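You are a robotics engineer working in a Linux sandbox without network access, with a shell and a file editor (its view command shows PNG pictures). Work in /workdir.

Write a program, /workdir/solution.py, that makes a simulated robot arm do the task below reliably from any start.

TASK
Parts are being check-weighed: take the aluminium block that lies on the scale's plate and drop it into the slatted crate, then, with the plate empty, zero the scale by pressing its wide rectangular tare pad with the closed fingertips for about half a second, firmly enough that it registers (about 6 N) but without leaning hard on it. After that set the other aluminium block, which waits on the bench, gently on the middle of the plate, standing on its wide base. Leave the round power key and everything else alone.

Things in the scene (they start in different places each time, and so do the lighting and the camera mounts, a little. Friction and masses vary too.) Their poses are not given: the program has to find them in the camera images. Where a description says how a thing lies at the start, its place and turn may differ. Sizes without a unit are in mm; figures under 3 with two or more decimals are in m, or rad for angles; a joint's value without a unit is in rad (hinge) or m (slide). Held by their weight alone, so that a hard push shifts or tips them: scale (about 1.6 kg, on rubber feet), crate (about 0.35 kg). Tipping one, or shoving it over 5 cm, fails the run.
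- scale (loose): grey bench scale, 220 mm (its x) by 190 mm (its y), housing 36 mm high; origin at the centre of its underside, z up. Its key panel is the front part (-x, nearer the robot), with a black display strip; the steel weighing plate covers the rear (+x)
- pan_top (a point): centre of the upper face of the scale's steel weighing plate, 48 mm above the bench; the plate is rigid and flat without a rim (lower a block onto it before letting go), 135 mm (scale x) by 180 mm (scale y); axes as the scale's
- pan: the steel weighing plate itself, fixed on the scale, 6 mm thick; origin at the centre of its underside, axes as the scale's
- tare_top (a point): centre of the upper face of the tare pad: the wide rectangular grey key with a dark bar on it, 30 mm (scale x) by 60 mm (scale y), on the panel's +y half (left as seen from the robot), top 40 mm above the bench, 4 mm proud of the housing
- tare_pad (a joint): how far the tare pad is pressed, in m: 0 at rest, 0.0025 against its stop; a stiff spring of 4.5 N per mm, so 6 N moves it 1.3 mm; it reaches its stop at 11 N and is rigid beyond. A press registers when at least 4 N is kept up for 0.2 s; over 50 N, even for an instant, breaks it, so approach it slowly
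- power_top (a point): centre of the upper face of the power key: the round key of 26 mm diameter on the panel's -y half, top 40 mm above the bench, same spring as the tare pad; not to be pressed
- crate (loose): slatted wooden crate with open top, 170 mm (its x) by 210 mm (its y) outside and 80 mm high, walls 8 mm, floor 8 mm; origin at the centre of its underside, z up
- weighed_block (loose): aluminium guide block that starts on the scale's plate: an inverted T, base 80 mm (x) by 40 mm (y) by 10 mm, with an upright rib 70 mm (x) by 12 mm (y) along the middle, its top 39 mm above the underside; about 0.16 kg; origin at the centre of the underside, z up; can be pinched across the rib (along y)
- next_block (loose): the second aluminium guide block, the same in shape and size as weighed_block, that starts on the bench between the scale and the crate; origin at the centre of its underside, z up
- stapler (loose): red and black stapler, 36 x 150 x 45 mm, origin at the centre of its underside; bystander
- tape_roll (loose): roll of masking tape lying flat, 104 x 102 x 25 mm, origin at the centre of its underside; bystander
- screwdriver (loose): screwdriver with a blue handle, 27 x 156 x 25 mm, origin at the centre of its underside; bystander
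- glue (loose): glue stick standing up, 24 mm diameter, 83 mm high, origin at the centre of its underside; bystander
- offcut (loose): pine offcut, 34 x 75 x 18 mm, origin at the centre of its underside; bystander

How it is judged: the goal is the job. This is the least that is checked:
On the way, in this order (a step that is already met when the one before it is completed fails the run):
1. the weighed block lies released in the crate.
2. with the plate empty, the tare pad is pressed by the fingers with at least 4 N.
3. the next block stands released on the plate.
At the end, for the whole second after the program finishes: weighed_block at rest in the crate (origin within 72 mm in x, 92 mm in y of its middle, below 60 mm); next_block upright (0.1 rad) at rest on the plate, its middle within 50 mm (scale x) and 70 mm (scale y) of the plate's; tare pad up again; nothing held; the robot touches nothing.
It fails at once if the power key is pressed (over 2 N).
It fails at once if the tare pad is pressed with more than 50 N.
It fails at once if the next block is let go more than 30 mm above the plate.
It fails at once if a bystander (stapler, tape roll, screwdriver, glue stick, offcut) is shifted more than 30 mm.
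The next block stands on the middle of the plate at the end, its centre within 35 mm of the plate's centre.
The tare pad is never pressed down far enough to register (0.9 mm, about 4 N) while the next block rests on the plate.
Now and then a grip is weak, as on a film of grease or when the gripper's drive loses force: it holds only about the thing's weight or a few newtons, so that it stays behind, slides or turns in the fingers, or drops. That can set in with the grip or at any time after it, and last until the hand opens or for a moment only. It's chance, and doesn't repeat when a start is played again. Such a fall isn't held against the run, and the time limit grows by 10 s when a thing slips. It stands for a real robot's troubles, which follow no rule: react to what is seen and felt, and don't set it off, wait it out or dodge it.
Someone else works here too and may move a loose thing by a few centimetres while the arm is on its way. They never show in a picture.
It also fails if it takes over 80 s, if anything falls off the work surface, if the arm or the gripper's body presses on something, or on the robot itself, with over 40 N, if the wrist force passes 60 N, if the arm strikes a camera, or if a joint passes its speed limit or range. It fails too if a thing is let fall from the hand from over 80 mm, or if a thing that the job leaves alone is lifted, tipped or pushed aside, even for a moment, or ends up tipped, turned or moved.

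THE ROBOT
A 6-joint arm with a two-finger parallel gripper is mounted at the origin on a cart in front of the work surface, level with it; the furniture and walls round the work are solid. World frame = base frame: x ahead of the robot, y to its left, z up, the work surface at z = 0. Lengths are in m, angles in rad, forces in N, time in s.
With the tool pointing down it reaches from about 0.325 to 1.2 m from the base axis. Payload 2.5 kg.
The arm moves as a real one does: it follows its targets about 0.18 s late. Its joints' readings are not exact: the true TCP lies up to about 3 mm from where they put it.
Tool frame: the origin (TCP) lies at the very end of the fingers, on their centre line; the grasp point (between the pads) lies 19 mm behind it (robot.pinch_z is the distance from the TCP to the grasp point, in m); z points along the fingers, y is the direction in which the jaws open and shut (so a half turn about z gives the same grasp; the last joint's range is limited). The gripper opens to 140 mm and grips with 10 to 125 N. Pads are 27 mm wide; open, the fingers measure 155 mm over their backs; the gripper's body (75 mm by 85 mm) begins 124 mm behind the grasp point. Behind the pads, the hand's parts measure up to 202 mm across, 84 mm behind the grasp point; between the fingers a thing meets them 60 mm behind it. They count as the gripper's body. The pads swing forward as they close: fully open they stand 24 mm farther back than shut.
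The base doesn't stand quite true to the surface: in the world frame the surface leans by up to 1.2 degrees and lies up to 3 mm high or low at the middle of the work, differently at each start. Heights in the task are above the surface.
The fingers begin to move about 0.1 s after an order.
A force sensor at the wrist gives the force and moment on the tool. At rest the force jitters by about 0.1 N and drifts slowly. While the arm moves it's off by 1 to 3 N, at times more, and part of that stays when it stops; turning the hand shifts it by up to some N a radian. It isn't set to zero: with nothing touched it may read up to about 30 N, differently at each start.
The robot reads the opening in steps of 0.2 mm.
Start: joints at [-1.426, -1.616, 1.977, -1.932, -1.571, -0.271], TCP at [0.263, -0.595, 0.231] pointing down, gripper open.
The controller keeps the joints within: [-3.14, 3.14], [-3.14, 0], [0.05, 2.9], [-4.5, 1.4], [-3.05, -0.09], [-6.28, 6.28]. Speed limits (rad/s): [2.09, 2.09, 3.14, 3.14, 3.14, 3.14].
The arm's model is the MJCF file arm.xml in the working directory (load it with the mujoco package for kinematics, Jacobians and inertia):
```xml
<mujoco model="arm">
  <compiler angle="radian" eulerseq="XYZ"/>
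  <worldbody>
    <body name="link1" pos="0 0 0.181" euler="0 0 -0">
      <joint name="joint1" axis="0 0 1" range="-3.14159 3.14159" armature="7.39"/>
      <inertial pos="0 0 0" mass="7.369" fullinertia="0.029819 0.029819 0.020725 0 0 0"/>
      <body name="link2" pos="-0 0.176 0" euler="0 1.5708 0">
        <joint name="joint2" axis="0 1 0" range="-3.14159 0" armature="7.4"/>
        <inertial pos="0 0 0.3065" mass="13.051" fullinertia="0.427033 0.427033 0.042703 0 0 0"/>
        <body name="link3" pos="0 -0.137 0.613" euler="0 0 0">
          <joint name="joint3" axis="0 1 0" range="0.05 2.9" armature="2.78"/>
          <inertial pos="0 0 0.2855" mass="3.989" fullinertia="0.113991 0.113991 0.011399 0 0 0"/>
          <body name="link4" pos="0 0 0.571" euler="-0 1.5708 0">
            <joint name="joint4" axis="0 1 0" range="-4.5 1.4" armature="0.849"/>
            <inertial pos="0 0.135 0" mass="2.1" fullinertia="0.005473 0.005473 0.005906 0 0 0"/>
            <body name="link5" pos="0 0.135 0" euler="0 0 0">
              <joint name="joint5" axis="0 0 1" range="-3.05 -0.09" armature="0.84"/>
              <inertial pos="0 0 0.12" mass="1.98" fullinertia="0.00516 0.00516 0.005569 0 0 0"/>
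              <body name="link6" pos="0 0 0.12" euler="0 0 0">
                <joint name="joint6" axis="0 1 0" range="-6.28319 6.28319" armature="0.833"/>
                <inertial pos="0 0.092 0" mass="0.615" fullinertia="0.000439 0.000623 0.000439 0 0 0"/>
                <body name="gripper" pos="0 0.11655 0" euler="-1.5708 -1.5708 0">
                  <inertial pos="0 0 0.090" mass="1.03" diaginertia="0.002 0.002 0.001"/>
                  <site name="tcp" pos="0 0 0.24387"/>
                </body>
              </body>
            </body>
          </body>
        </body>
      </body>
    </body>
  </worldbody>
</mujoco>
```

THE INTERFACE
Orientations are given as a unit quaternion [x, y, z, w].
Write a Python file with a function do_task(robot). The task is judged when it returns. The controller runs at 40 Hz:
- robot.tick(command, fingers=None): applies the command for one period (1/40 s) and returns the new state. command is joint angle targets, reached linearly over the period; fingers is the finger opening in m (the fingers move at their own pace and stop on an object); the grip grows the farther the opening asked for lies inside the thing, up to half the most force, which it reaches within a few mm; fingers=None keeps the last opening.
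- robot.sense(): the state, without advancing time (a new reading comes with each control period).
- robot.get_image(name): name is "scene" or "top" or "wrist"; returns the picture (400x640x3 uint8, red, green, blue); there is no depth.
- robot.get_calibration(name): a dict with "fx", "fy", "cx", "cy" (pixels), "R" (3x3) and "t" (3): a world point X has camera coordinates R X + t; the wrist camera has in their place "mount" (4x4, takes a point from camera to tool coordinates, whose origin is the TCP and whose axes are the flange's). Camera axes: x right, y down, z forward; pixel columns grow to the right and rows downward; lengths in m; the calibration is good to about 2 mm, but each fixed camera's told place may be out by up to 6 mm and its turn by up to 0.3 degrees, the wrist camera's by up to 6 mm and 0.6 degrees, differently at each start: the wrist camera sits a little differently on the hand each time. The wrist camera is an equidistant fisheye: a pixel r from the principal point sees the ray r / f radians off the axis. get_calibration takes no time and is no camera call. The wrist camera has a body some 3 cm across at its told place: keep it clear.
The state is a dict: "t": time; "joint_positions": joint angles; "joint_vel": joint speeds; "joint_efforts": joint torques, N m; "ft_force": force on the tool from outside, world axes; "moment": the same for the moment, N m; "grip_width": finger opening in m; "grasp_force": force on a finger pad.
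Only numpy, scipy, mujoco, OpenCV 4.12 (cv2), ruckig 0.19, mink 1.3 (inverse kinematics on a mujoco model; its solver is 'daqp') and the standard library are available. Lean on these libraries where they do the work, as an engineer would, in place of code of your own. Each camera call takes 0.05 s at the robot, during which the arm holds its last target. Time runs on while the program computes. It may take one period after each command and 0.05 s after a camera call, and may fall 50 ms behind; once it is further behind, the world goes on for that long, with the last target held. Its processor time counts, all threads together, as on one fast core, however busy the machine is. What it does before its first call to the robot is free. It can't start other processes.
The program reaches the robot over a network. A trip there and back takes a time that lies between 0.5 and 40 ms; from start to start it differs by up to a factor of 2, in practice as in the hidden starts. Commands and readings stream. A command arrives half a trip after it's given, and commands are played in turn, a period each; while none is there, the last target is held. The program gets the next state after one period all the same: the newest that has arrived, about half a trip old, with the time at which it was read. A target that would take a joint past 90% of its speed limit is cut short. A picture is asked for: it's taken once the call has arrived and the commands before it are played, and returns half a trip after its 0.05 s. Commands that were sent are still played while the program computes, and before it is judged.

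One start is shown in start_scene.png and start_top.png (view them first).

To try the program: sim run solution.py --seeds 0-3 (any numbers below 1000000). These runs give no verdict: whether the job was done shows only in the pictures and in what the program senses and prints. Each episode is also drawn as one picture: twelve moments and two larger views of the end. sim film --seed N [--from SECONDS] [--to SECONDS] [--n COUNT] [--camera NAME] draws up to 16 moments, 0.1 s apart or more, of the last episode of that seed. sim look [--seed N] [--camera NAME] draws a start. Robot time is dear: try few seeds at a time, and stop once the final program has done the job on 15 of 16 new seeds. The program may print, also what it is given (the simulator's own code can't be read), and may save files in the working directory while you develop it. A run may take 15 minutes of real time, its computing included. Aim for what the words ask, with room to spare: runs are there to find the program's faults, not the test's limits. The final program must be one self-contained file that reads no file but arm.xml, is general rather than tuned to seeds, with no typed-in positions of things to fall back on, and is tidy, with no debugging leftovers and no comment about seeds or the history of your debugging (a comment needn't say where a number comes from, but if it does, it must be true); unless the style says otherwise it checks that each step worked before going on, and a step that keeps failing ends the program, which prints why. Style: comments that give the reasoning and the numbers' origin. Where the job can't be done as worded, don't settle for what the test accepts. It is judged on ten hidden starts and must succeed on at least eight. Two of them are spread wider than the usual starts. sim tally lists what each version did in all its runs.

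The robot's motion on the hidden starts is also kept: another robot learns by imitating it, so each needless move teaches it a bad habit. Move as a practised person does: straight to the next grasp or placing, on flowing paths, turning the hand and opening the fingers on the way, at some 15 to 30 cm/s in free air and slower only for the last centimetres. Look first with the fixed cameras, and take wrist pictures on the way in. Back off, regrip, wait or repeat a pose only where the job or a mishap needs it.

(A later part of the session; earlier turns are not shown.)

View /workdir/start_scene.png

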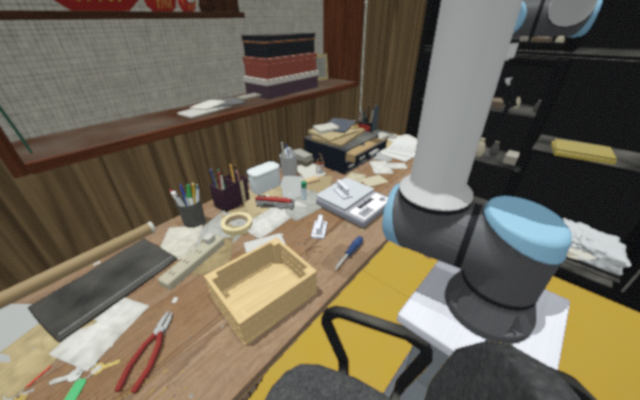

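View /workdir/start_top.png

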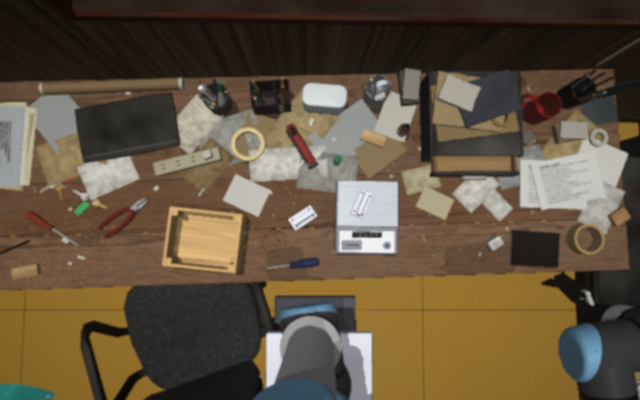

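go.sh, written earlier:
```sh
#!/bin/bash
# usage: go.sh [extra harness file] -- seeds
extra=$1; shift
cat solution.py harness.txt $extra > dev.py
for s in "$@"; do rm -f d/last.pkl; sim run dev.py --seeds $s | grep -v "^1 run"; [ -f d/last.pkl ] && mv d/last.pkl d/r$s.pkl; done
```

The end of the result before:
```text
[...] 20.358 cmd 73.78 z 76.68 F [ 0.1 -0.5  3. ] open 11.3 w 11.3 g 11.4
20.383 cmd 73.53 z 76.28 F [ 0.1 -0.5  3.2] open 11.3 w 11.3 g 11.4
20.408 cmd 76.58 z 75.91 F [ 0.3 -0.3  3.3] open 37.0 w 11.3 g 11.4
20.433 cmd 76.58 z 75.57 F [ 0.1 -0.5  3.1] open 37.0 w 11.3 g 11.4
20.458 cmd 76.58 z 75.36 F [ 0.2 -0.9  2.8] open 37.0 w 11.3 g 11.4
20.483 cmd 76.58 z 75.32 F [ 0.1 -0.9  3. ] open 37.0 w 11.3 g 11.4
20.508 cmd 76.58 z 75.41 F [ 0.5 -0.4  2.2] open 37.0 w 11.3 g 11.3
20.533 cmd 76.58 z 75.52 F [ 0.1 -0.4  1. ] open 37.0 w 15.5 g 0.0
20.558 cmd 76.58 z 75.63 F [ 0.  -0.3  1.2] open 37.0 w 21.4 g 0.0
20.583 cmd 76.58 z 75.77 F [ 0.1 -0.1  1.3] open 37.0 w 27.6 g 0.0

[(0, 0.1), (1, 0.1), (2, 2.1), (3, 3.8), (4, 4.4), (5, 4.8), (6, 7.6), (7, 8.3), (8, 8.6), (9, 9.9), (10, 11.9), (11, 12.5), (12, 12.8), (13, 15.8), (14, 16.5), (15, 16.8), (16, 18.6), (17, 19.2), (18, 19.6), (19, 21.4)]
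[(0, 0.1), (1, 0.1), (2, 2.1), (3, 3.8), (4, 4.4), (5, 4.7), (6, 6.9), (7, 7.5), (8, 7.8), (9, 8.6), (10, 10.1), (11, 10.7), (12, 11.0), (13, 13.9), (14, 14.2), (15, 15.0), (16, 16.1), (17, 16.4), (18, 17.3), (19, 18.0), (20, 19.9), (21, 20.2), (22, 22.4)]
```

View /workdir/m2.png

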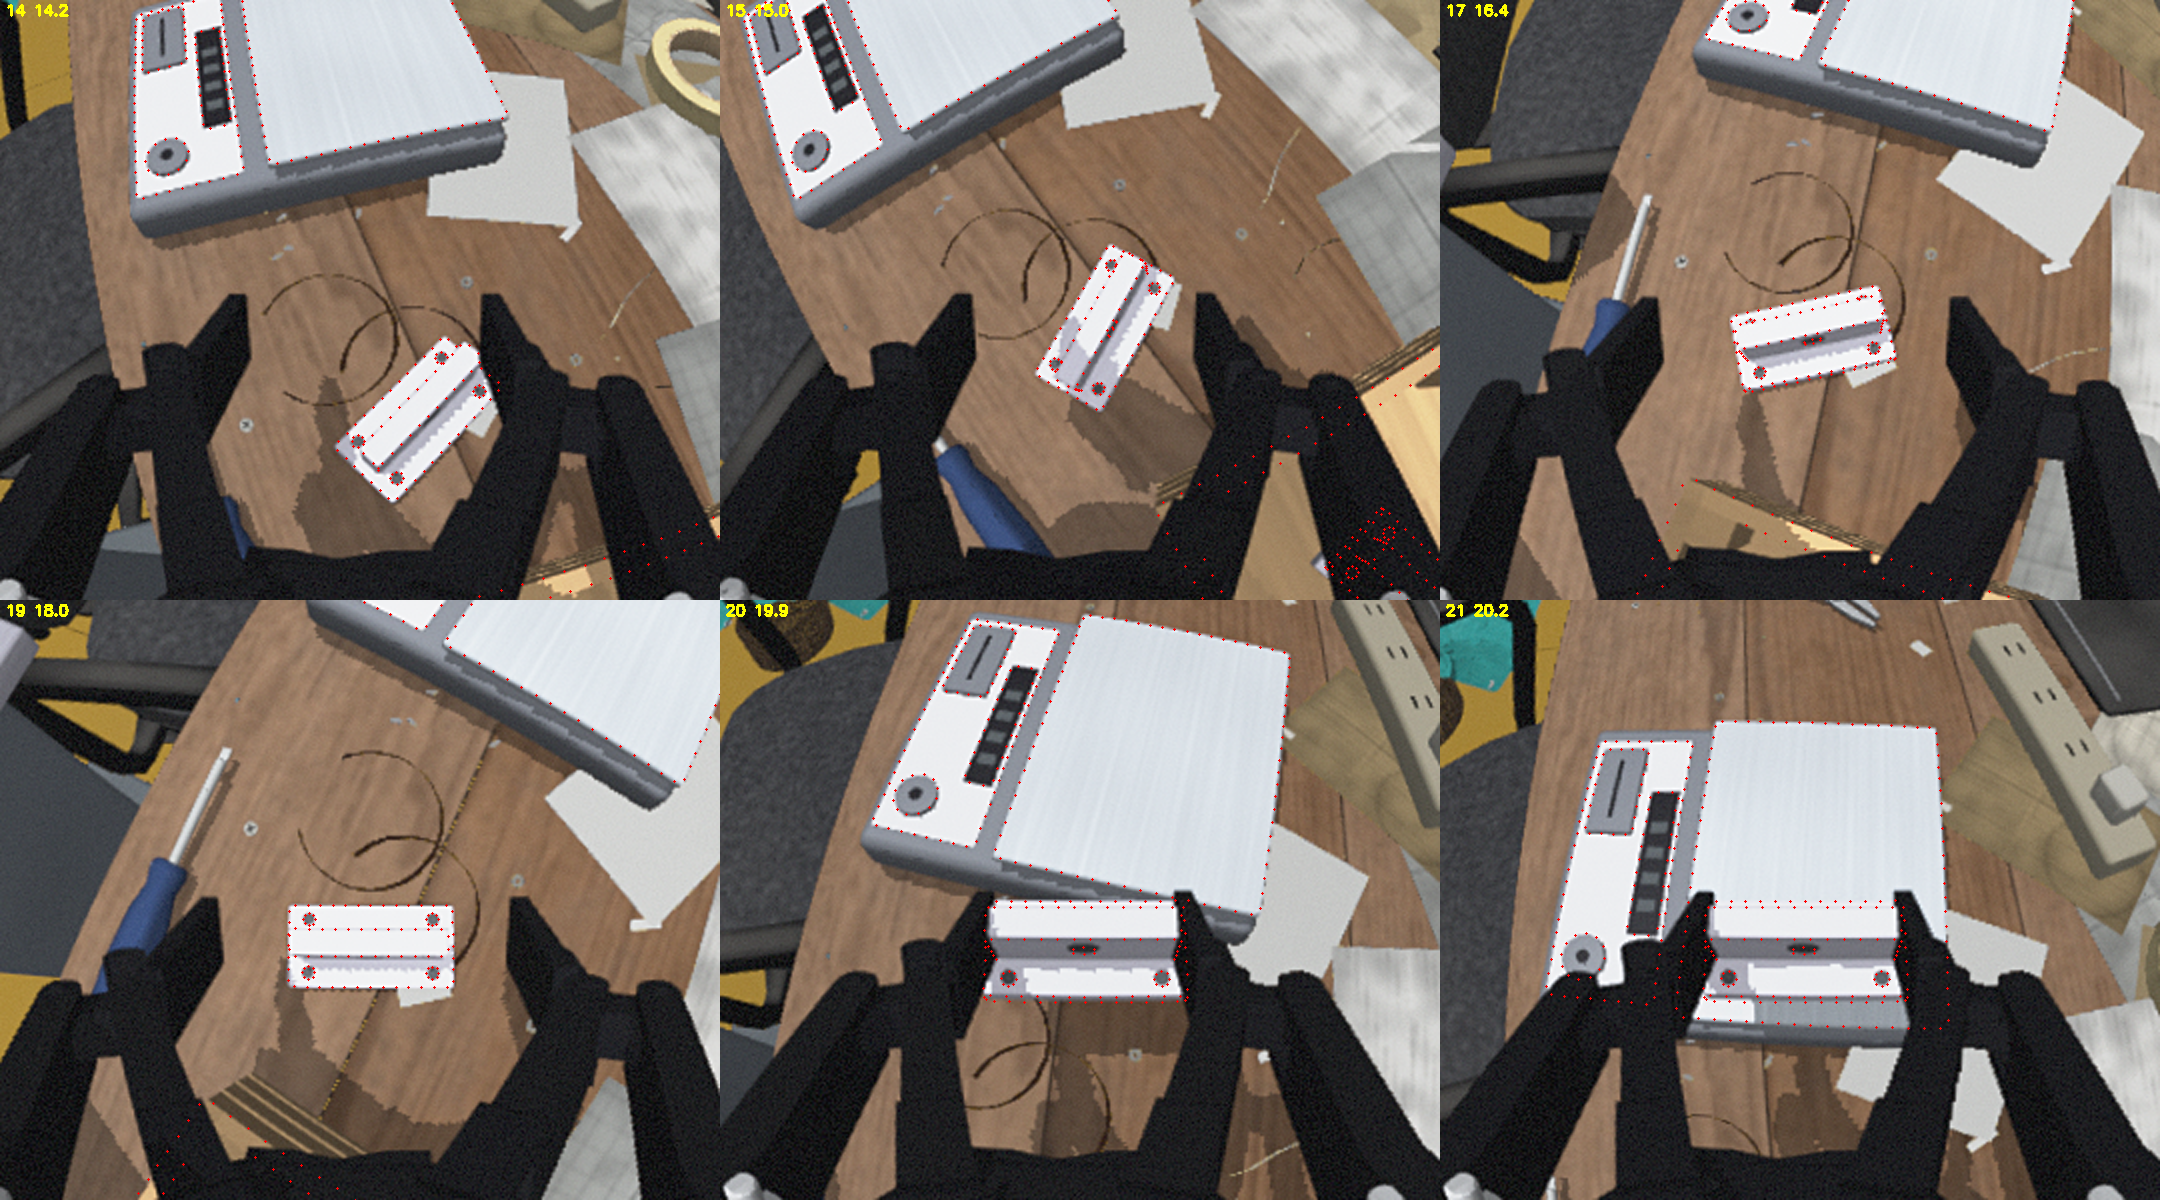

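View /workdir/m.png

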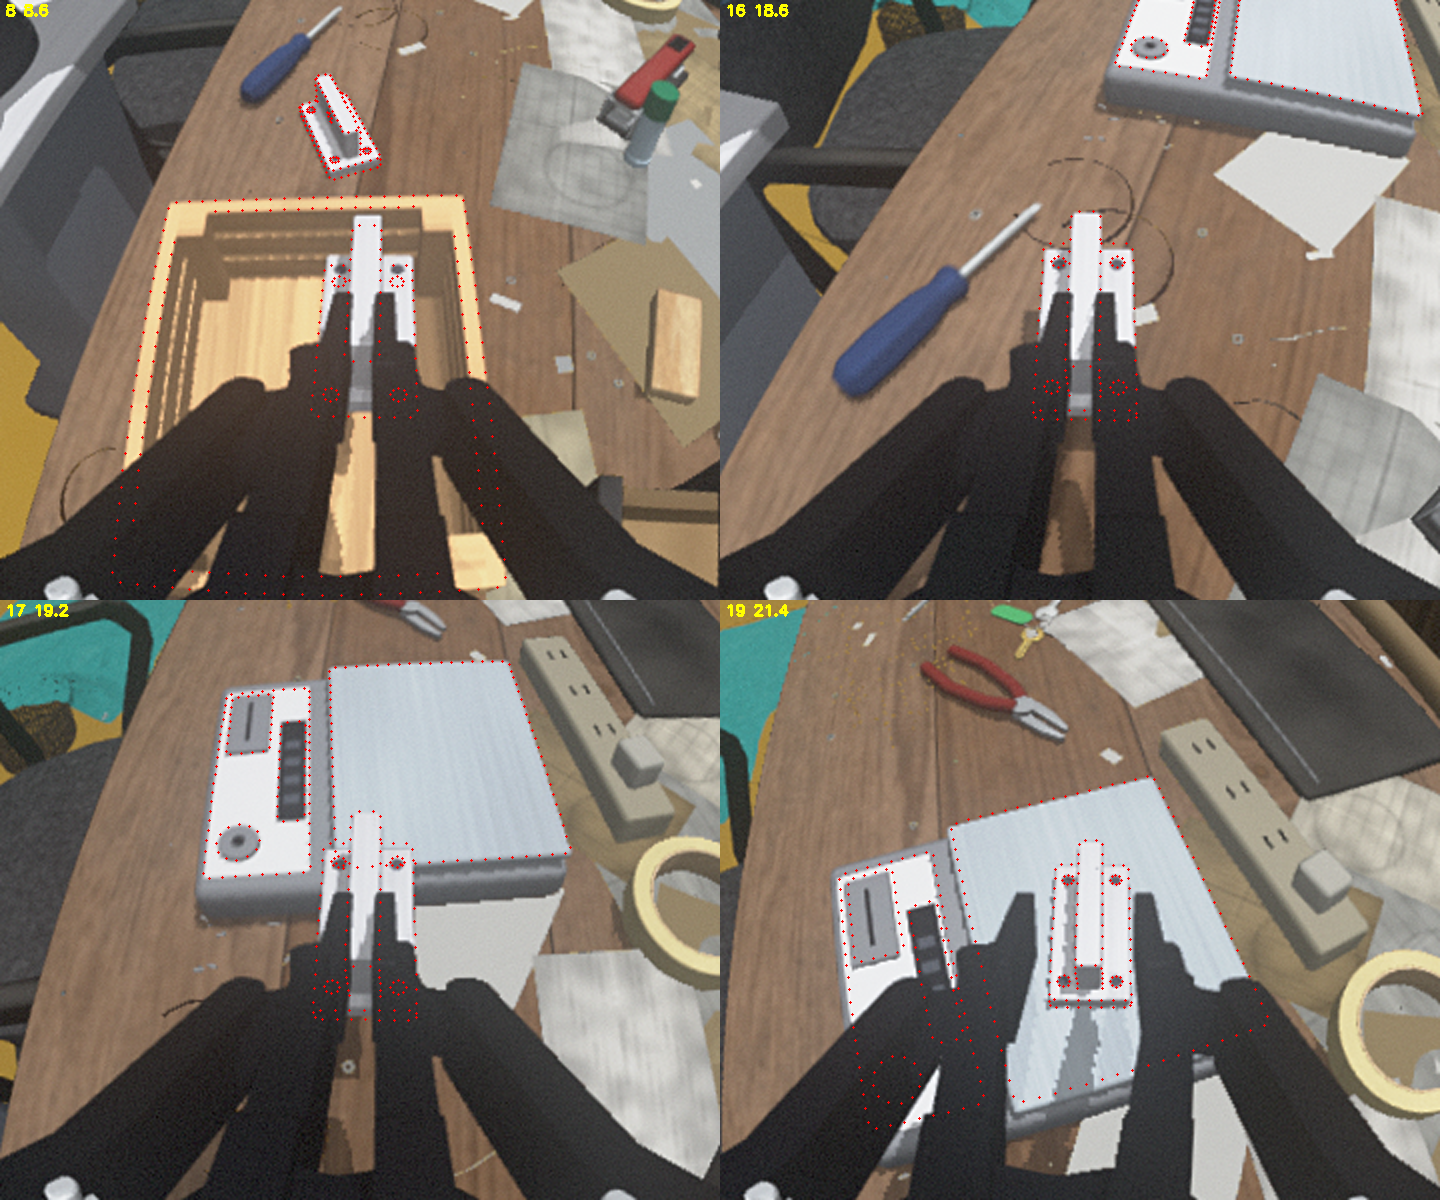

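```bash
cd /workdir && cat -n solution.py | sed -n 1,420p
```

```bash
cd /workdir && cat -n solution.py | sed -n 420,900p
```

```bash
cd /workdir && ls; cat go.sh harness.txt off.py ev.py prof.py; sim tally
```

```text
     1	"""Check-weighing: weighed block into the crate, tare the scale, next block onto the plate.
     2	
     3	Seeing    Edge models of the scale, crate and blocks are searched for in the top picture and then
     4	          followed in wrist pictures taken on the way in, so a thing that was moved is caught.
     5	Reaching  An office chair stands where the arm's shoulder would swing to serve the left half of the
     6	          bench. Joint 1 is held short of it, and the hand leans over to make up the reach. Every hand
     7	          pose is the cheapest of many candidates that is within reach and clear of everything.
     8	Moving    Each move is one rounded arc from contact to contact, corrected in flight.
     9	Checking  Grips are checked by width, force and sight, the press by force, both placings by sight.
    10	          A step that goes wrong is tried again from where things then lie.
    11	
    12	Poses are 4x4 matrices in the base frame. Box and outline figures are in mm, all else is in SI units.
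    13	"""
    14	import functools
    15	import itertools
    16	
    17	import cv2
    18	import mink
    19	import mujoco
    20	import numpy as np
    21	import ruckig
    22	from scipy.ndimage import gaussian_filter1d
    23	from scipy.spatial.transform import Rotation
    24	
    25	cv2.setNumThreads(1)  # all threads' time is charged, so more of them gain nothing
    26	
    27	PERIOD = 1 / 40
    28	TRIES = 4             # per step; four of one step still fit into the 80 s
    29	
    30	
    31	class Mishap(Exception):
    32	    """Something went wrong that another try may cure."""
    33	
    34	
    35	# ---------------------------------------------------------------------------------------------- geometry
    36	
    37	X, Y, Z = np.eye(3)
    38	DOWN = np.diag([1.0, -1.0, -1.0])  # the tool pointing straight down, its x ahead
    39	CORNERS = np.array(list(itertools.product((-1.0, 1.0), repeat=3)))
    40	inverse = np.linalg.inv
    41	
    42	
    43	def frame(position=(0, 0, 0), rotation=np.eye(3)):
    44	    """A pose, or a stack of them if the arguments are stacks."""
    45	    pose = np.zeros(np.broadcast_shapes(np.shape(position)[:-1], rotation.shape[:-2]) + (4, 4))
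    46	    pose[..., :3, :3], pose[..., :3, 3], pose[..., 3, 3] = rotation, position, 1
    47	    return pose
    48	
    49	
    50	def turn(rotation_vector):
    51	    return Rotation.from_rotvec(rotation_vector).as_matrix()
    52	
    53	
    54	def apply(pose, points):
    55	    """Points of the pose's frame in the frame outside it."""
    56	    return np.asarray(points) @ pose[:3, :3].T + pose[:3, 3]
    57	
    58	
    59	def unit(vector):
    60	    return vector / (np.linalg.norm(vector, axis=-1, keepdims=True) + 1e-12)
    61	
    62	
    63	def angle_between(poses, others):
    64	    return np.arccos(np.clip(((poses[..., :3, :3] * others[..., :3, :3]).sum((-1, -2)) - 1) / 2, -1, 1))
    65	
    66	
    67	def table(*columns):
    68	    """All combinations of the columns' values, as one array per column."""
    69	    return [grid.ravel() for grid in np.meshgrid(*columns, indexing="ij")]
    70	
    71	
    72	def box(x, y, z):
    73	    """(centre, half size) of the box that spans these ranges."""
    74	    ranges = np.array([x, y, z]) / 1000
    75	    return ranges.mean(1), np.ptp(ranges, axis=1) / 2
    76	
    77	
    78	def skin(boxes, spacing):
    79	    """Points spread over the boxes' faces."""
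    80	    points = []
    81	    for centre, half in boxes:
    82	        grid = np.stack(table(*(np.linspace(-1, 1, int(2 * h / spacing) + 2) for h in half)), 1)
    83	        points.append(centre + half * grid[abs(grid).max(1) == 1])
    84	    return np.vstack(points)
    85	
    86	
    87	def over(pose, solid, position, margin):
    88	    """Whether position lies over a box at pose, or within margin of it."""
    89	    return (abs(apply(inverse(pose), position) - solid[0]) < solid[1] + margin)[:2].all()
    90	
    91	
    92	def across(point, along, towards):
    93	    """2D unit normals of the lines point-along, on the side where towards lies."""
    94	    normal = unit((along - point)[:, ::-1] * (1, -1))
    95	    return normal * np.sign(((towards - point) * normal).sum(1, keepdims=True))
    96	
    97	
    98	# ------------------------------------------------------------------------------------------------ things
    99	# Sizes are the task's. Where the panel's parts and the block's holes lie was measured in wrist pictures.
   100	
   101	BASE, RIB = box((-40, 40), (-20, 20), (0, 10)), box((-35, 35), (-6, 6), (10, 39))
   102	BLOCK_MIDDLE = 0.0134 * Z  # centre of mass of those two boxes
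   103	BLOCK_SKIN = skin([BASE, RIB], 0.02)
   104	HOUSING, PLATE = box((-110, 110), (-95, 95), (0, 36)), box((-27.5, 107.5), (-90, 90), (42, 48))
   105	TARE_PAD, POWER_KEY = box((-99, -69), (14, 74), (36, 40)), box((-98, -72), (-73, -47), (36, 40))
   106	PLATE_TOP, TARE_TOP = PLATE[0] + PLATE[1] * Z, TARE_PAD[0] + TARE_PAD[1] * Z
   107	CRATE_OUTSIDE, CRATE_FLOOR = box((-85, 85), (-105, 105), (0, 80)), box((-77, 77), (-97, 97), (0, 8))
   108	CRATE_WALLS = ([box((77 * s, 85 * s), (-105, 105), (0, 80)) for s in (-1, 1)]
   109	               + [box((-85, 85), (97 * s, 105 * s), (0, 80)) for s in (-1, 1)])
   110	# A block rests upright, on its side (on the edges of base and rib: 90 + atan(14/29) degrees of roll)
   111	# or on its end (likewise: 90 + atan(5/29) degrees of pitch).
   112	RESTS = [np.eye(3), turn(np.radians(115.8) * X), turn(np.radians(99.8) * Y)]
   113	
   114	# What the arm must stay out of, besides the loose things: the bench, the wall, and the fixed clutter
   115	# (letter trays, bottle, pen cups), boxed generously in the fixed cameras' pictures.
   116	FURNITURE = [box((-900, 2000), (-2000, 2000), (-500, 0)), box((920, 2000), (-2000, 2000), (0, 2000)),
   117	             box((630, 1000), (-900, -300), (0, 160)), box((760, 1000), (-300, -200), (0, 150)),
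   118	             box((820, 1000), (-200, 900), (0, 190))]
   119	
   120	
   121	class Shape:
   122	    """The edges that a thing shows in a picture, as sample points.
   123	
   124	    tint weighs red, green and blue into the grey in which the thing stands out best, and level is the
   125	    height of the plane near which most edges lie.
   126	    """
   127	
   128	    def __init__(self, tint, spacing, level, solids=()):
   129	        self.tint, self.spacing, self.level, self.solids = np.float32([tint]), spacing, level, solids
   130	        self.rows = np.zeros((0, 17))
   131	
   132	    def add(self, point, tangent, inward, normal, neighbour, shades):
   133	        """An edge point of the face with this normal, which lies inward of it; neighbour is the normal of
   134	        the face beyond the edge, and shades says how light the two faces' paints are."""
   135	        self.rows = np.vstack([self.rows, np.r_[point, tangent, inward, normal, neighbour, shades]])
   136	
   137	    def line(self, start, end, inward, normal, neighbour, shades=(1, 1)):
   138	        count = max(2, round(np.linalg.norm(end - start) / self.spacing))
   139	        for share in (np.arange(count) + 0.5) / count:
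   140	            self.add(start + share * (end - start), unit(end - start), inward, normal, neighbour, shades)
   141	
   142	    def face(self, solid, normal, shades=(1, 1), painted=False, footed=False):
   143	        """The outline of a box's face; painted on a flat ground, or footed on a level one, if so told."""
   144	        centre, half = solid
   145	        for out in (X, -X, Y, -Y, Z, -Z):
   146	            if out @ normal == 0:
   147	                middle, along = centre + half * (normal + out), half * np.cross(normal, out)
   148	                neighbour = normal if painted else Z if footed and out[2] < 0 else out
   149	                self.line(middle - along, middle + along, -out, normal, neighbour, shades)
   150	
   151	    def disc(self, centre, radius, normal, shades, count):
   152	        for angle in np.arange(count) * 2 * np.pi / count:
   153	            out = turn(normal * angle) @ np.roll(normal, 1)
   154	            self.add((np.array(centre) + radius * out) / 1000, np.cross(normal, out), -out, normal, normal, shades)
   155	
   156	    def edges(self, pose, eye):
   157	        """The edge points seen from eye: (places, tangents, directions to the lighter side, weights)."""
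   158	        rotation = pose[:3, :3]
   159	        point, tangent, inward, normal, neighbour = (self.rows[:, k:k + 3] for k in range(0, 15, 3))
   160	        sight = unit((eye - pose[:3, 3]) @ rotation - point)
   161	        seen, both = (sight * normal).sum(1) > 0.1, (sight * neighbour).sum(1) > 0.1
   162	        # The light comes mostly from above: upright faces show about 0.4 as light as level ones.
   163	        # An unknown background is taken to lie between the two.
   164	        near, far = (self.rows[:, 15 + k] * (0.4 + 0.6 * np.maximum(n @ rotation[2], 0))
   165	                     for k, n in enumerate((normal, neighbour)))
   166	        contrast = np.log(near / np.where(both, far, 0.6))
   167	        shared = both & (normal != neighbour).any(1)  # listed by both faces, so keep the lighter one's
   168	        seen &= np.where(shared, contrast, abs(contrast)) > 0.15
   169	        for centre, half in self.solids:  # slab test of each line of sight against the thing itself
   170	            hits = (centre - point + np.array([-1, 1])[:, None, None] * (half - 2e-4)) / (sight + 1e-9)
   171	            enter, leave = hits.min(0).max(1), hits.max(0).min(1)
   172	            seen &= (leave < enter) | (leave < 0)
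   173	        lighter = inward * np.sign(contrast)[:, None]
   174	        return (apply(pose, point[seen]), tangent[seen] @ rotation.T, lighter[seen] @ rotation.T,
   175	                np.minimum(abs(contrast[seen]), 0.9))
   176	
   177	
   178	def block_shape():
   179	    shape = Shape((0, 0.4, 0.6), 0.006, 0.015, [BASE, RIB])  # blue tells metal from wood
   180	    for normal in (X, -X, Y, -Y, Z):
   181	        shape.face(BASE, normal)
   182	        shape.face(RIB, normal, footed=True)
   183	    shape.face(BASE, -Z)
   184	    for side in (-1, 1):
   185	        shape.disc((0, 6 * side, 25), 4.5, side * Y, (0.5, 1), 6)
   186	        for end in (-1, 1):
   187	            shape.disc((30 * end, 13 * side, 10), 3, Z, (0.35, 1), 8)
   188	    return shape
   189	
   190	
   191	def scale_shape():
   192	    shape = Shape((0.3, 0.3, 0.4), 0.008, 0.038, [PLATE])
   193	    shape.face((PLATE[0], PLATE[1] - (0.0005, 0.0005, 0)), Z, (0.85, 1))
   194	    shape.face(box((-105.5, -42.5), (-82.2, 82.2), (36, 36.5)), Z, (1, 0.6), painted=True)  # white panel
   195	    shape.face(box((-62.5, -45.5), (-44.5, 44.5), (36, 37)), Z, (0.2, 1), painted=True)     # display
   196	    shape.face(TARE_PAD, Z, (0.6, 1), painted=True)
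   197	    shape.disc((-85, -60, 40), 13, Z, (0.6, 1), 12)                                 # power key
   198	    return shape
   199	
   200	
   201	def crate_shape():
   202	    shape = Shape((1.0, 0.5, -0.8), 0.008, 0.080)  # yellow tells pine from both bench and paper
   203	    shape.face(CRATE_OUTSIDE, Z)
   204	    for out, half_length in ((X, 0.08), (-X, 0.08), (Y, 0.06), (-Y, 0.06)):  # the rim between the corner posts
   205	        middle, along = out * CRATE_FLOOR[1] + 0.08 * Z, half_length * np.cross(Z, out)
   206	        shape.line(middle - along, middle + along, out, Z, -out)
   207	    return shape
   208	
   209	
   210	def finger_shape(origin):
   211	    """The outline of the wide open fingertips as the wrist camera sees it, about a point of the tool frame.
   212	
   213	    The pads' long edges show 1 mm inside their 27 mm width in the pictures.
   214	    """
   215	    shape = Shape((0.5, 0.5, 0), 0.003, 0)
   216	    for side in (-1, 1):
   217	        for start, end, inward in (((13.2, 70.5, -24), (13.2, 77, -24), -Z), ((11, 70, -24), (-11, 70, -24), side * Y),
   218	                                   ((-12.4, 70, -27), (-12.4, 70, -50), X), ((12.4, 77.5, -27), (12.4, 77.5, -50), X * -1)):
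   219	            start, end = (np.multiply(p, (1, side, 1)) / 1000 - origin - 0.003 * Z for p in (start, end))
   220	            shape.line(start, end, inward, -Z, -Z, (0.2, 1))
   221	    return shape
   222	
   223	
   224	BLOCK, SCALE, CRATE = block_shape(), scale_shape(), crate_shape()
   225	
   226	
   227	# -------------------------------------------------------------------------------------------------- hand
   228	
   229	PAD_HALF = 0.0135   # half a pad's width
   230	PINCH = 0.0188      # TCP to grasp point
   231	WRIST = 0.3604      # TCP to the point where the axes of joints 5 and 6 cross (arm.xml)
   232	SIDESTEP = 0.174    # that point lies this far left of the plane through joint 1's axis (arm.xml)
   233	MAX_LEAN = 1.33     # 76 degrees; further over, the gripper's body comes down to the level of the fingertips
   234	
   235	
   236	def setback(opening):
   237	    """How far the fingertips stand behind the TCP: they swing on an arc, by 24 mm at 140 mm of opening."""
   238	    return 0.1 * (0.9988 - np.sqrt(1 - (opening / 0.2 - 0.05) ** 2))
   239	
   240	
   241	def finger_boxes(opening):
   242	    """Pads, knuckles and links in the tool frame, after the task's figures and the wrist pictures."""
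   243	    h, s = 500 * opening, 1000 * setback(opening)
   244	    return [box((-x, x), (side * inner, side * outer), z) for side in (-1, 1) for x, inner, outer, z in (
   245	        (13.5, h, h + 8, (-s - 66, -s)), (13.5, h, h + 15, (-s - 66, -s - 45)),
   246	        (17, h + 2, h + 32, (-s - 92, -s - 66)), (19, h / 2 + 8, h / 2 + 60, (-150, -s - 92)))]
   247	
   248	
   249	@functools.cache
   250	def hand_skin(millimetres):
   251	    """Points on the fingers, the gripper's body, the camera and the last two joints, at this opening."""
   252	    fingers = finger_boxes(millimetres / 1000)
   253	    bulk = [box((-38, 38), (-64, 64), (-244, -143)), box((60, 105), (-12, 32), (-245, -200)),
   254	            box((-50, 50), (-50, 50), (-420, -244))]
   255	    return np.vstack([skin(fingers[::4], 0.014), skin(fingers, 0.03), skin(bulk, 0.04)])
   256	
   257	
   258	def hand_points(opening, held=None):
   259	    points = hand_skin(round(1000 * opening))
   260	    return points if held is None else np.vstack([points, apply(held, BLOCK_SKIN)])
   261	
   262	
   263	def leaning(heading, lean):
   264	    """Hand rotations that lean the fingertips towards heading, with the jaws level and the camera on top."""
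   265	    return Rotation.from_euler("ZY", np.c_[heading, -lean]).as_matrix() @ DOWN
   266	
   267	
   268	def pose_of(coordinates):
   269	    """Hand pose from (x, y, z, the tool axis' x and y, spin about it).
   270	
   271	    The wrist's place over the bench is linear in these coordinates, so a blend of poses that spare the
   272	    chair spares it too.
   273	    """
   274	    c = np.asarray(coordinates)
   275	    sine = np.linalg.norm(c[..., 3:5], axis=-1, keepdims=True) + 1e-12
   276	    tilt = (c[..., 4:5] * X - c[..., 3:4] * Y) * np.arcsin(np.minimum(sine, 1)) / sine
   277	    return frame(c[..., :3], turn(tilt) @ turn(c[..., 5:6] * Z) @ DOWN)
   278	
   279	
   280	def coordinates_of(pose, spin_near):
   281	    c = np.r_[pose[:3, 3], pose[:2, 2], 0.0]
   282	    rest = pose_of(c)[:3, :3].T @ pose[:3, :3]
   283	    spins = np.arctan2(-rest[1, 0], rest[0, 0]) + 2 * np.pi * np.arange(-1, 2)
   284	    spins = spins[(spins > -6) & (spins < 4.5)]  # joint 6 is about joint 1 less the spin, and ends at 6.28
   285	    c[5] = spins[abs(spins - spin_near).argmin()]
   286	    return c
   287	
   288	
   289	class Grasps:
   290	    """Every way considered to hold a block, in the block's frame.
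   291	
   292	    pose is where the hand goes and held where the block then sits in it. They differ for skewed grasps,
   293	    in which the closing jaws swivel the block: a way out when neither of its axes suits the hand's lean.
   294	    """
   295	
   296	    def __init__(self):
   297	        pitches = np.radians(np.arange(-90, 91, 5))
   298	        # heading, pitch, shift along the heading, skew, width, height of the pads' lowest corner, cost
   299	        families = [table((0, np.pi), pitches, (-0.024, -0.016, -0.008, 0), np.radians(np.arange(-40, 41, 10)), 0.012, 0.015, 0),
   300	                    table((-np.pi / 2, np.pi / 2), pitches, (-0.006, 0), 0, 0.070, 0.015, 0.4),      # the rib's ends
   301	                    table((-np.pi / 2, np.pi / 2), 2 * pitches, (-0.024, -0.016, -0.008, 0), 0, 0.080, 0.003, 2.5)]  # the base's
   302	        heading, self.pitch, shift, self.skew, self.width, corner, cost = np.hstack(families)
   303	        rotation = leaning(heading, self.pitch)
   304	        # The grasp point lies over the block's middle, with the pads 5 mm above the base if on the rib.
   305	        forward = PINCH * np.sin(self.pitch) + shift * np.sign(self.pitch + 1e-6)
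   306	        tips = np.c_[forward * np.cos(heading), forward * np.sin(heading), corner + PAD_HALF * abs(np.sin(self.pitch))]
   307	        square = frame(tips + setback(self.width)[:, None] * rotation[:, :, 2], rotation)
   308	        self.pose, self.held = frame(rotation=turn(self.skew[:, None] * Z)) @ square, inverse(square)
   309	        self.opening = self.width + 0.036 + 0.06 * abs(np.sin(self.skew))  # 18 mm to spare on each side
   310	        self.cost = cost + 2 * abs(self.skew) + 12 * abs(shift)
   311	        self.reach = np.linalg.norm((square @ (0, 0, -WRIST, 1))[:, :2], axis=1)  # wrist to block, seen from above
   312	
   313	
   314	GRASPS = Grasps()
   315	
   316	
   317	# ------------------------------------------------------------------------------------------------ seeing
   318	
   319	class View:
   320	    """One picture, with the lens and the camera's pose."""
   321	
   322	    def __init__(self, image, lens, pose):
   323	        self.image, self.lens, self.pose, self.eye = image, lens, pose, pose[:3, 3]
   324	        self.free = np.pad(np.ones(np.subtract(image.shape[:2], 4), np.uint8), 2)  # the pixels that count
   325	        self.tones = {}
   326	
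   327	    def project(self, points):
   328	        p, lens = (points - self.eye) @ self.pose[:3, :3], self.lens
   329	        if "mount" in lens:  # the wrist's equidistant fisheye
   330	            radius = np.hypot(p[..., 0], p[..., 1]) + 1e-12
   331	            gain = np.arctan2(radius, p[..., 2]) / radius
   332	        else:
   333	            gain = 1 / p[..., 2]
   334	        return p[..., :2] * gain[..., None] * (lens["fx"], lens["fy"]) + (lens["cx"], lens["cy"])
   335	
   336	    def cover(self, pose, boxes, grow=0):
   337	        """Mask of the pixels that the boxes cover."""
   338	        mask = np.zeros_like(self.free)
   339	        for centre, half in boxes:
   340	            outline = cv2.convexHull(np.int32(self.project(apply(pose, centre + CORNERS * (half + grow)))))
   341	            cv2.fillConvexPoly(mask, outline, 1)
   342	        return mask
   343	
   344	    def hide(self, pose, boxes, grow=0.002):
   345	        self.free = self.free & (1 - self.cover(pose, boxes, grow))
   346	
   347	    def within(self, mask):
   348	        """The same picture with only the mask's pixels counting."""
   349	        view = View(self.image, self.lens, self.pose)
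   350	        view.free, view.tones = self.free & mask, self.tones
   351	        return view
   352	
   353	    def tone(self, shape):
   354	        if shape not in self.tones:  # the 15 grey levels keep noise in the dark from looking like contrast
   355	            grey = cv2.GaussianBlur(cv2.transform(np.float32(self.image), shape.tint), (5, 5), 0.7)
   356	            self.tones[shape] = np.maximum(grey, 0) + 15
   357	        return self.tones[shape]
   358	
   359	    @staticmethod
   360	    def sample(layer, pixels):
   361	        return cv2.remap(layer, np.float32(pixels), None, cv2.INTER_LINEAR, borderMode=cv2.BORDER_REPLICATE)
   362	
   363	    def shows(self, shape, pose):
   364	        """The share of the thing's edges that would be in sight at this pose."""
   365	        return self.sample(self.free, self.project(shape.edges(pose, self.eye)[0])[None]).mean()
   366	
   367	    def search(self, shape, pose, reach, turns, cell, count):
   368	        """The likeliest poses within reach (in x and y) of pose, at these turns about the vertical.
   369	
   370	        The picture is laid flat on the thing's plane, in square cells. Each edge point of the model then
   371	        collects the vote of its cell for an edge of its direction, at all shifts at once.
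   372	        """
   373	        origin, level = pose[:3, 3], apply(pose, shape.level * Z)[2]
   374	        layouts = []
   375	        for turned in frame(origin, turn(np.outer(turns, Z)) @ pose[:3, :3]):
   376	            point, tangent, lighter, _ = shape.edges(turned, self.eye)
   377	            rays = np.array([point, point + 1e-4 * tangent, point + 1e-4 * lighter]) - self.eye
   378	            flat = self.eye[:2] + rays[..., :2] * (level - self.eye[2]) / rays[..., 2:]
   379	            normal = across(*flat)
   380	            direction = np.int32(np.round(np.arctan2(normal[:, 1], normal[:, 0]) * 8 / np.pi)) % 16
   381	            layouts.append((turned, np.int32(np.round((flat[0] - origin[:2]) / cell)), direction))
   382	        margin = max(abs(cells).max() for _, cells, _ in layouts)
   383	        steps = np.int32(np.ceil(np.broadcast_to(reach, 2) / cell))
   384	        axes = [origin[k] + cell * np.arange(-steps[k] - margin, steps[k] + margin + 1) for k in (0, 1)]
   385	        pixels = self.project(np.concatenate(np.meshgrid(*axes, [level], indexing="ij"), -1))
   386	        # In the logarithm an edge is as strong in shadow as in light. Wood grain stays below 0.03 a cell.
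   387	        tone, hidden = cv2.log(self.sample(self.tone(shape), pixels)), self.sample(self.free, pixels) == 0
   388	        slope = np.stack([cv2.Sobel(tone, -1, 0, 1), cv2.Sobel(tone, -1, 1, 0)]) / 8
   389	        slope /= np.hypot(*slope) + 0.03
   390	        votes = []
   391	        for angle in np.float32(np.arange(16) * np.pi / 8):
   392	            vote = np.uint8(100 * np.maximum(np.cos(angle) * slope[0] + np.sin(angle) * slope[1], 0) ** 2)
   393	            votes.append(np.where(hidden, np.uint8(15), vote + cv2.dilate(vote, None)))
   394	        windows = np.lib.stride_tricks.sliding_window_view(np.array(votes), 2 * steps + 1, axis=(1, 2))
   395	        scores = np.array([windows[(direction, *(cells + margin).T)].sum(0, dtype=np.uint16) / len(cells)
   396	                           for _, cells, direction in layouts])
   397	        found = []
   398	        for _ in range(count):
   399	            k, i, j = np.unravel_index(scores.argmax(), scores.shape)
   400	            found.append(frame(np.r_[(np.array([i, j]) - steps) * cell, 0]) @ layouts[k][0])
   401	            scores[max(k - 1, 0):k + 2, max(i - 4, 0):i + 5, max(j - 4, 0):j + 5] = 0
   402	        return found
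   403	
   404	    def match(self, shape, pose, reach):
   405	        """For each edge point, the picture's edge within reach pixels of it: (how the pose moves the point
   406	        across its edge, pixels to the edge, the edge's strength from 0 to 1, the point's weight)."""
   407	        point, tangent, lighter, weight = shape.edges(pose, self.eye)
   408	        pixel, *nudged = self.project(point + 1e-4 * np.array(np.broadcast_arrays(0.0, tangent, lighter, X, Y, Z)))
   409	        normal = across(pixel, *nudged[:2])
   410	        offsets = np.arange(-reach - 1, reach + 1.1, 0.5)
   411	        profile = self.sample(self.tone(shape), pixel[:, None] + offsets[:, None] * normal[:, None])
   412	        slope = profile[:, 2:] - profile[:, :-2]
   413	        before, here, after = slope[:, :-2], slope[:, 1:-1], slope[:, 2:]
   414	        strength = ((here >= before) & (here > after) & (here > 0)) * here / (abs(here) + 0.05 * profile[:, 2:-2])
   415	        best = np.arange(len(point)), (strength * np.exp(-0.5 * (offsets[2:-2] / reach) ** 2)).argmax(1)
   416	        between = np.clip((after - before)[best] / ((2 * here - before - after)[best] + 1e-9), -1, 1)  # parabola's top
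   417	        push = np.stack([((p - pixel) * normal).sum(1) for p in nudged[2:]], 1) / 1e-4
   418	        free = self.sample(self.free, pixel[None])[0] > 0
   419	        # Hidden points don't count against a pose, but one that is mostly hidden mustn't score high.
   420	        weight = weight / max(free @ weight, (0.35 if shape is SCALE else 0.6) * weight.sum())
```

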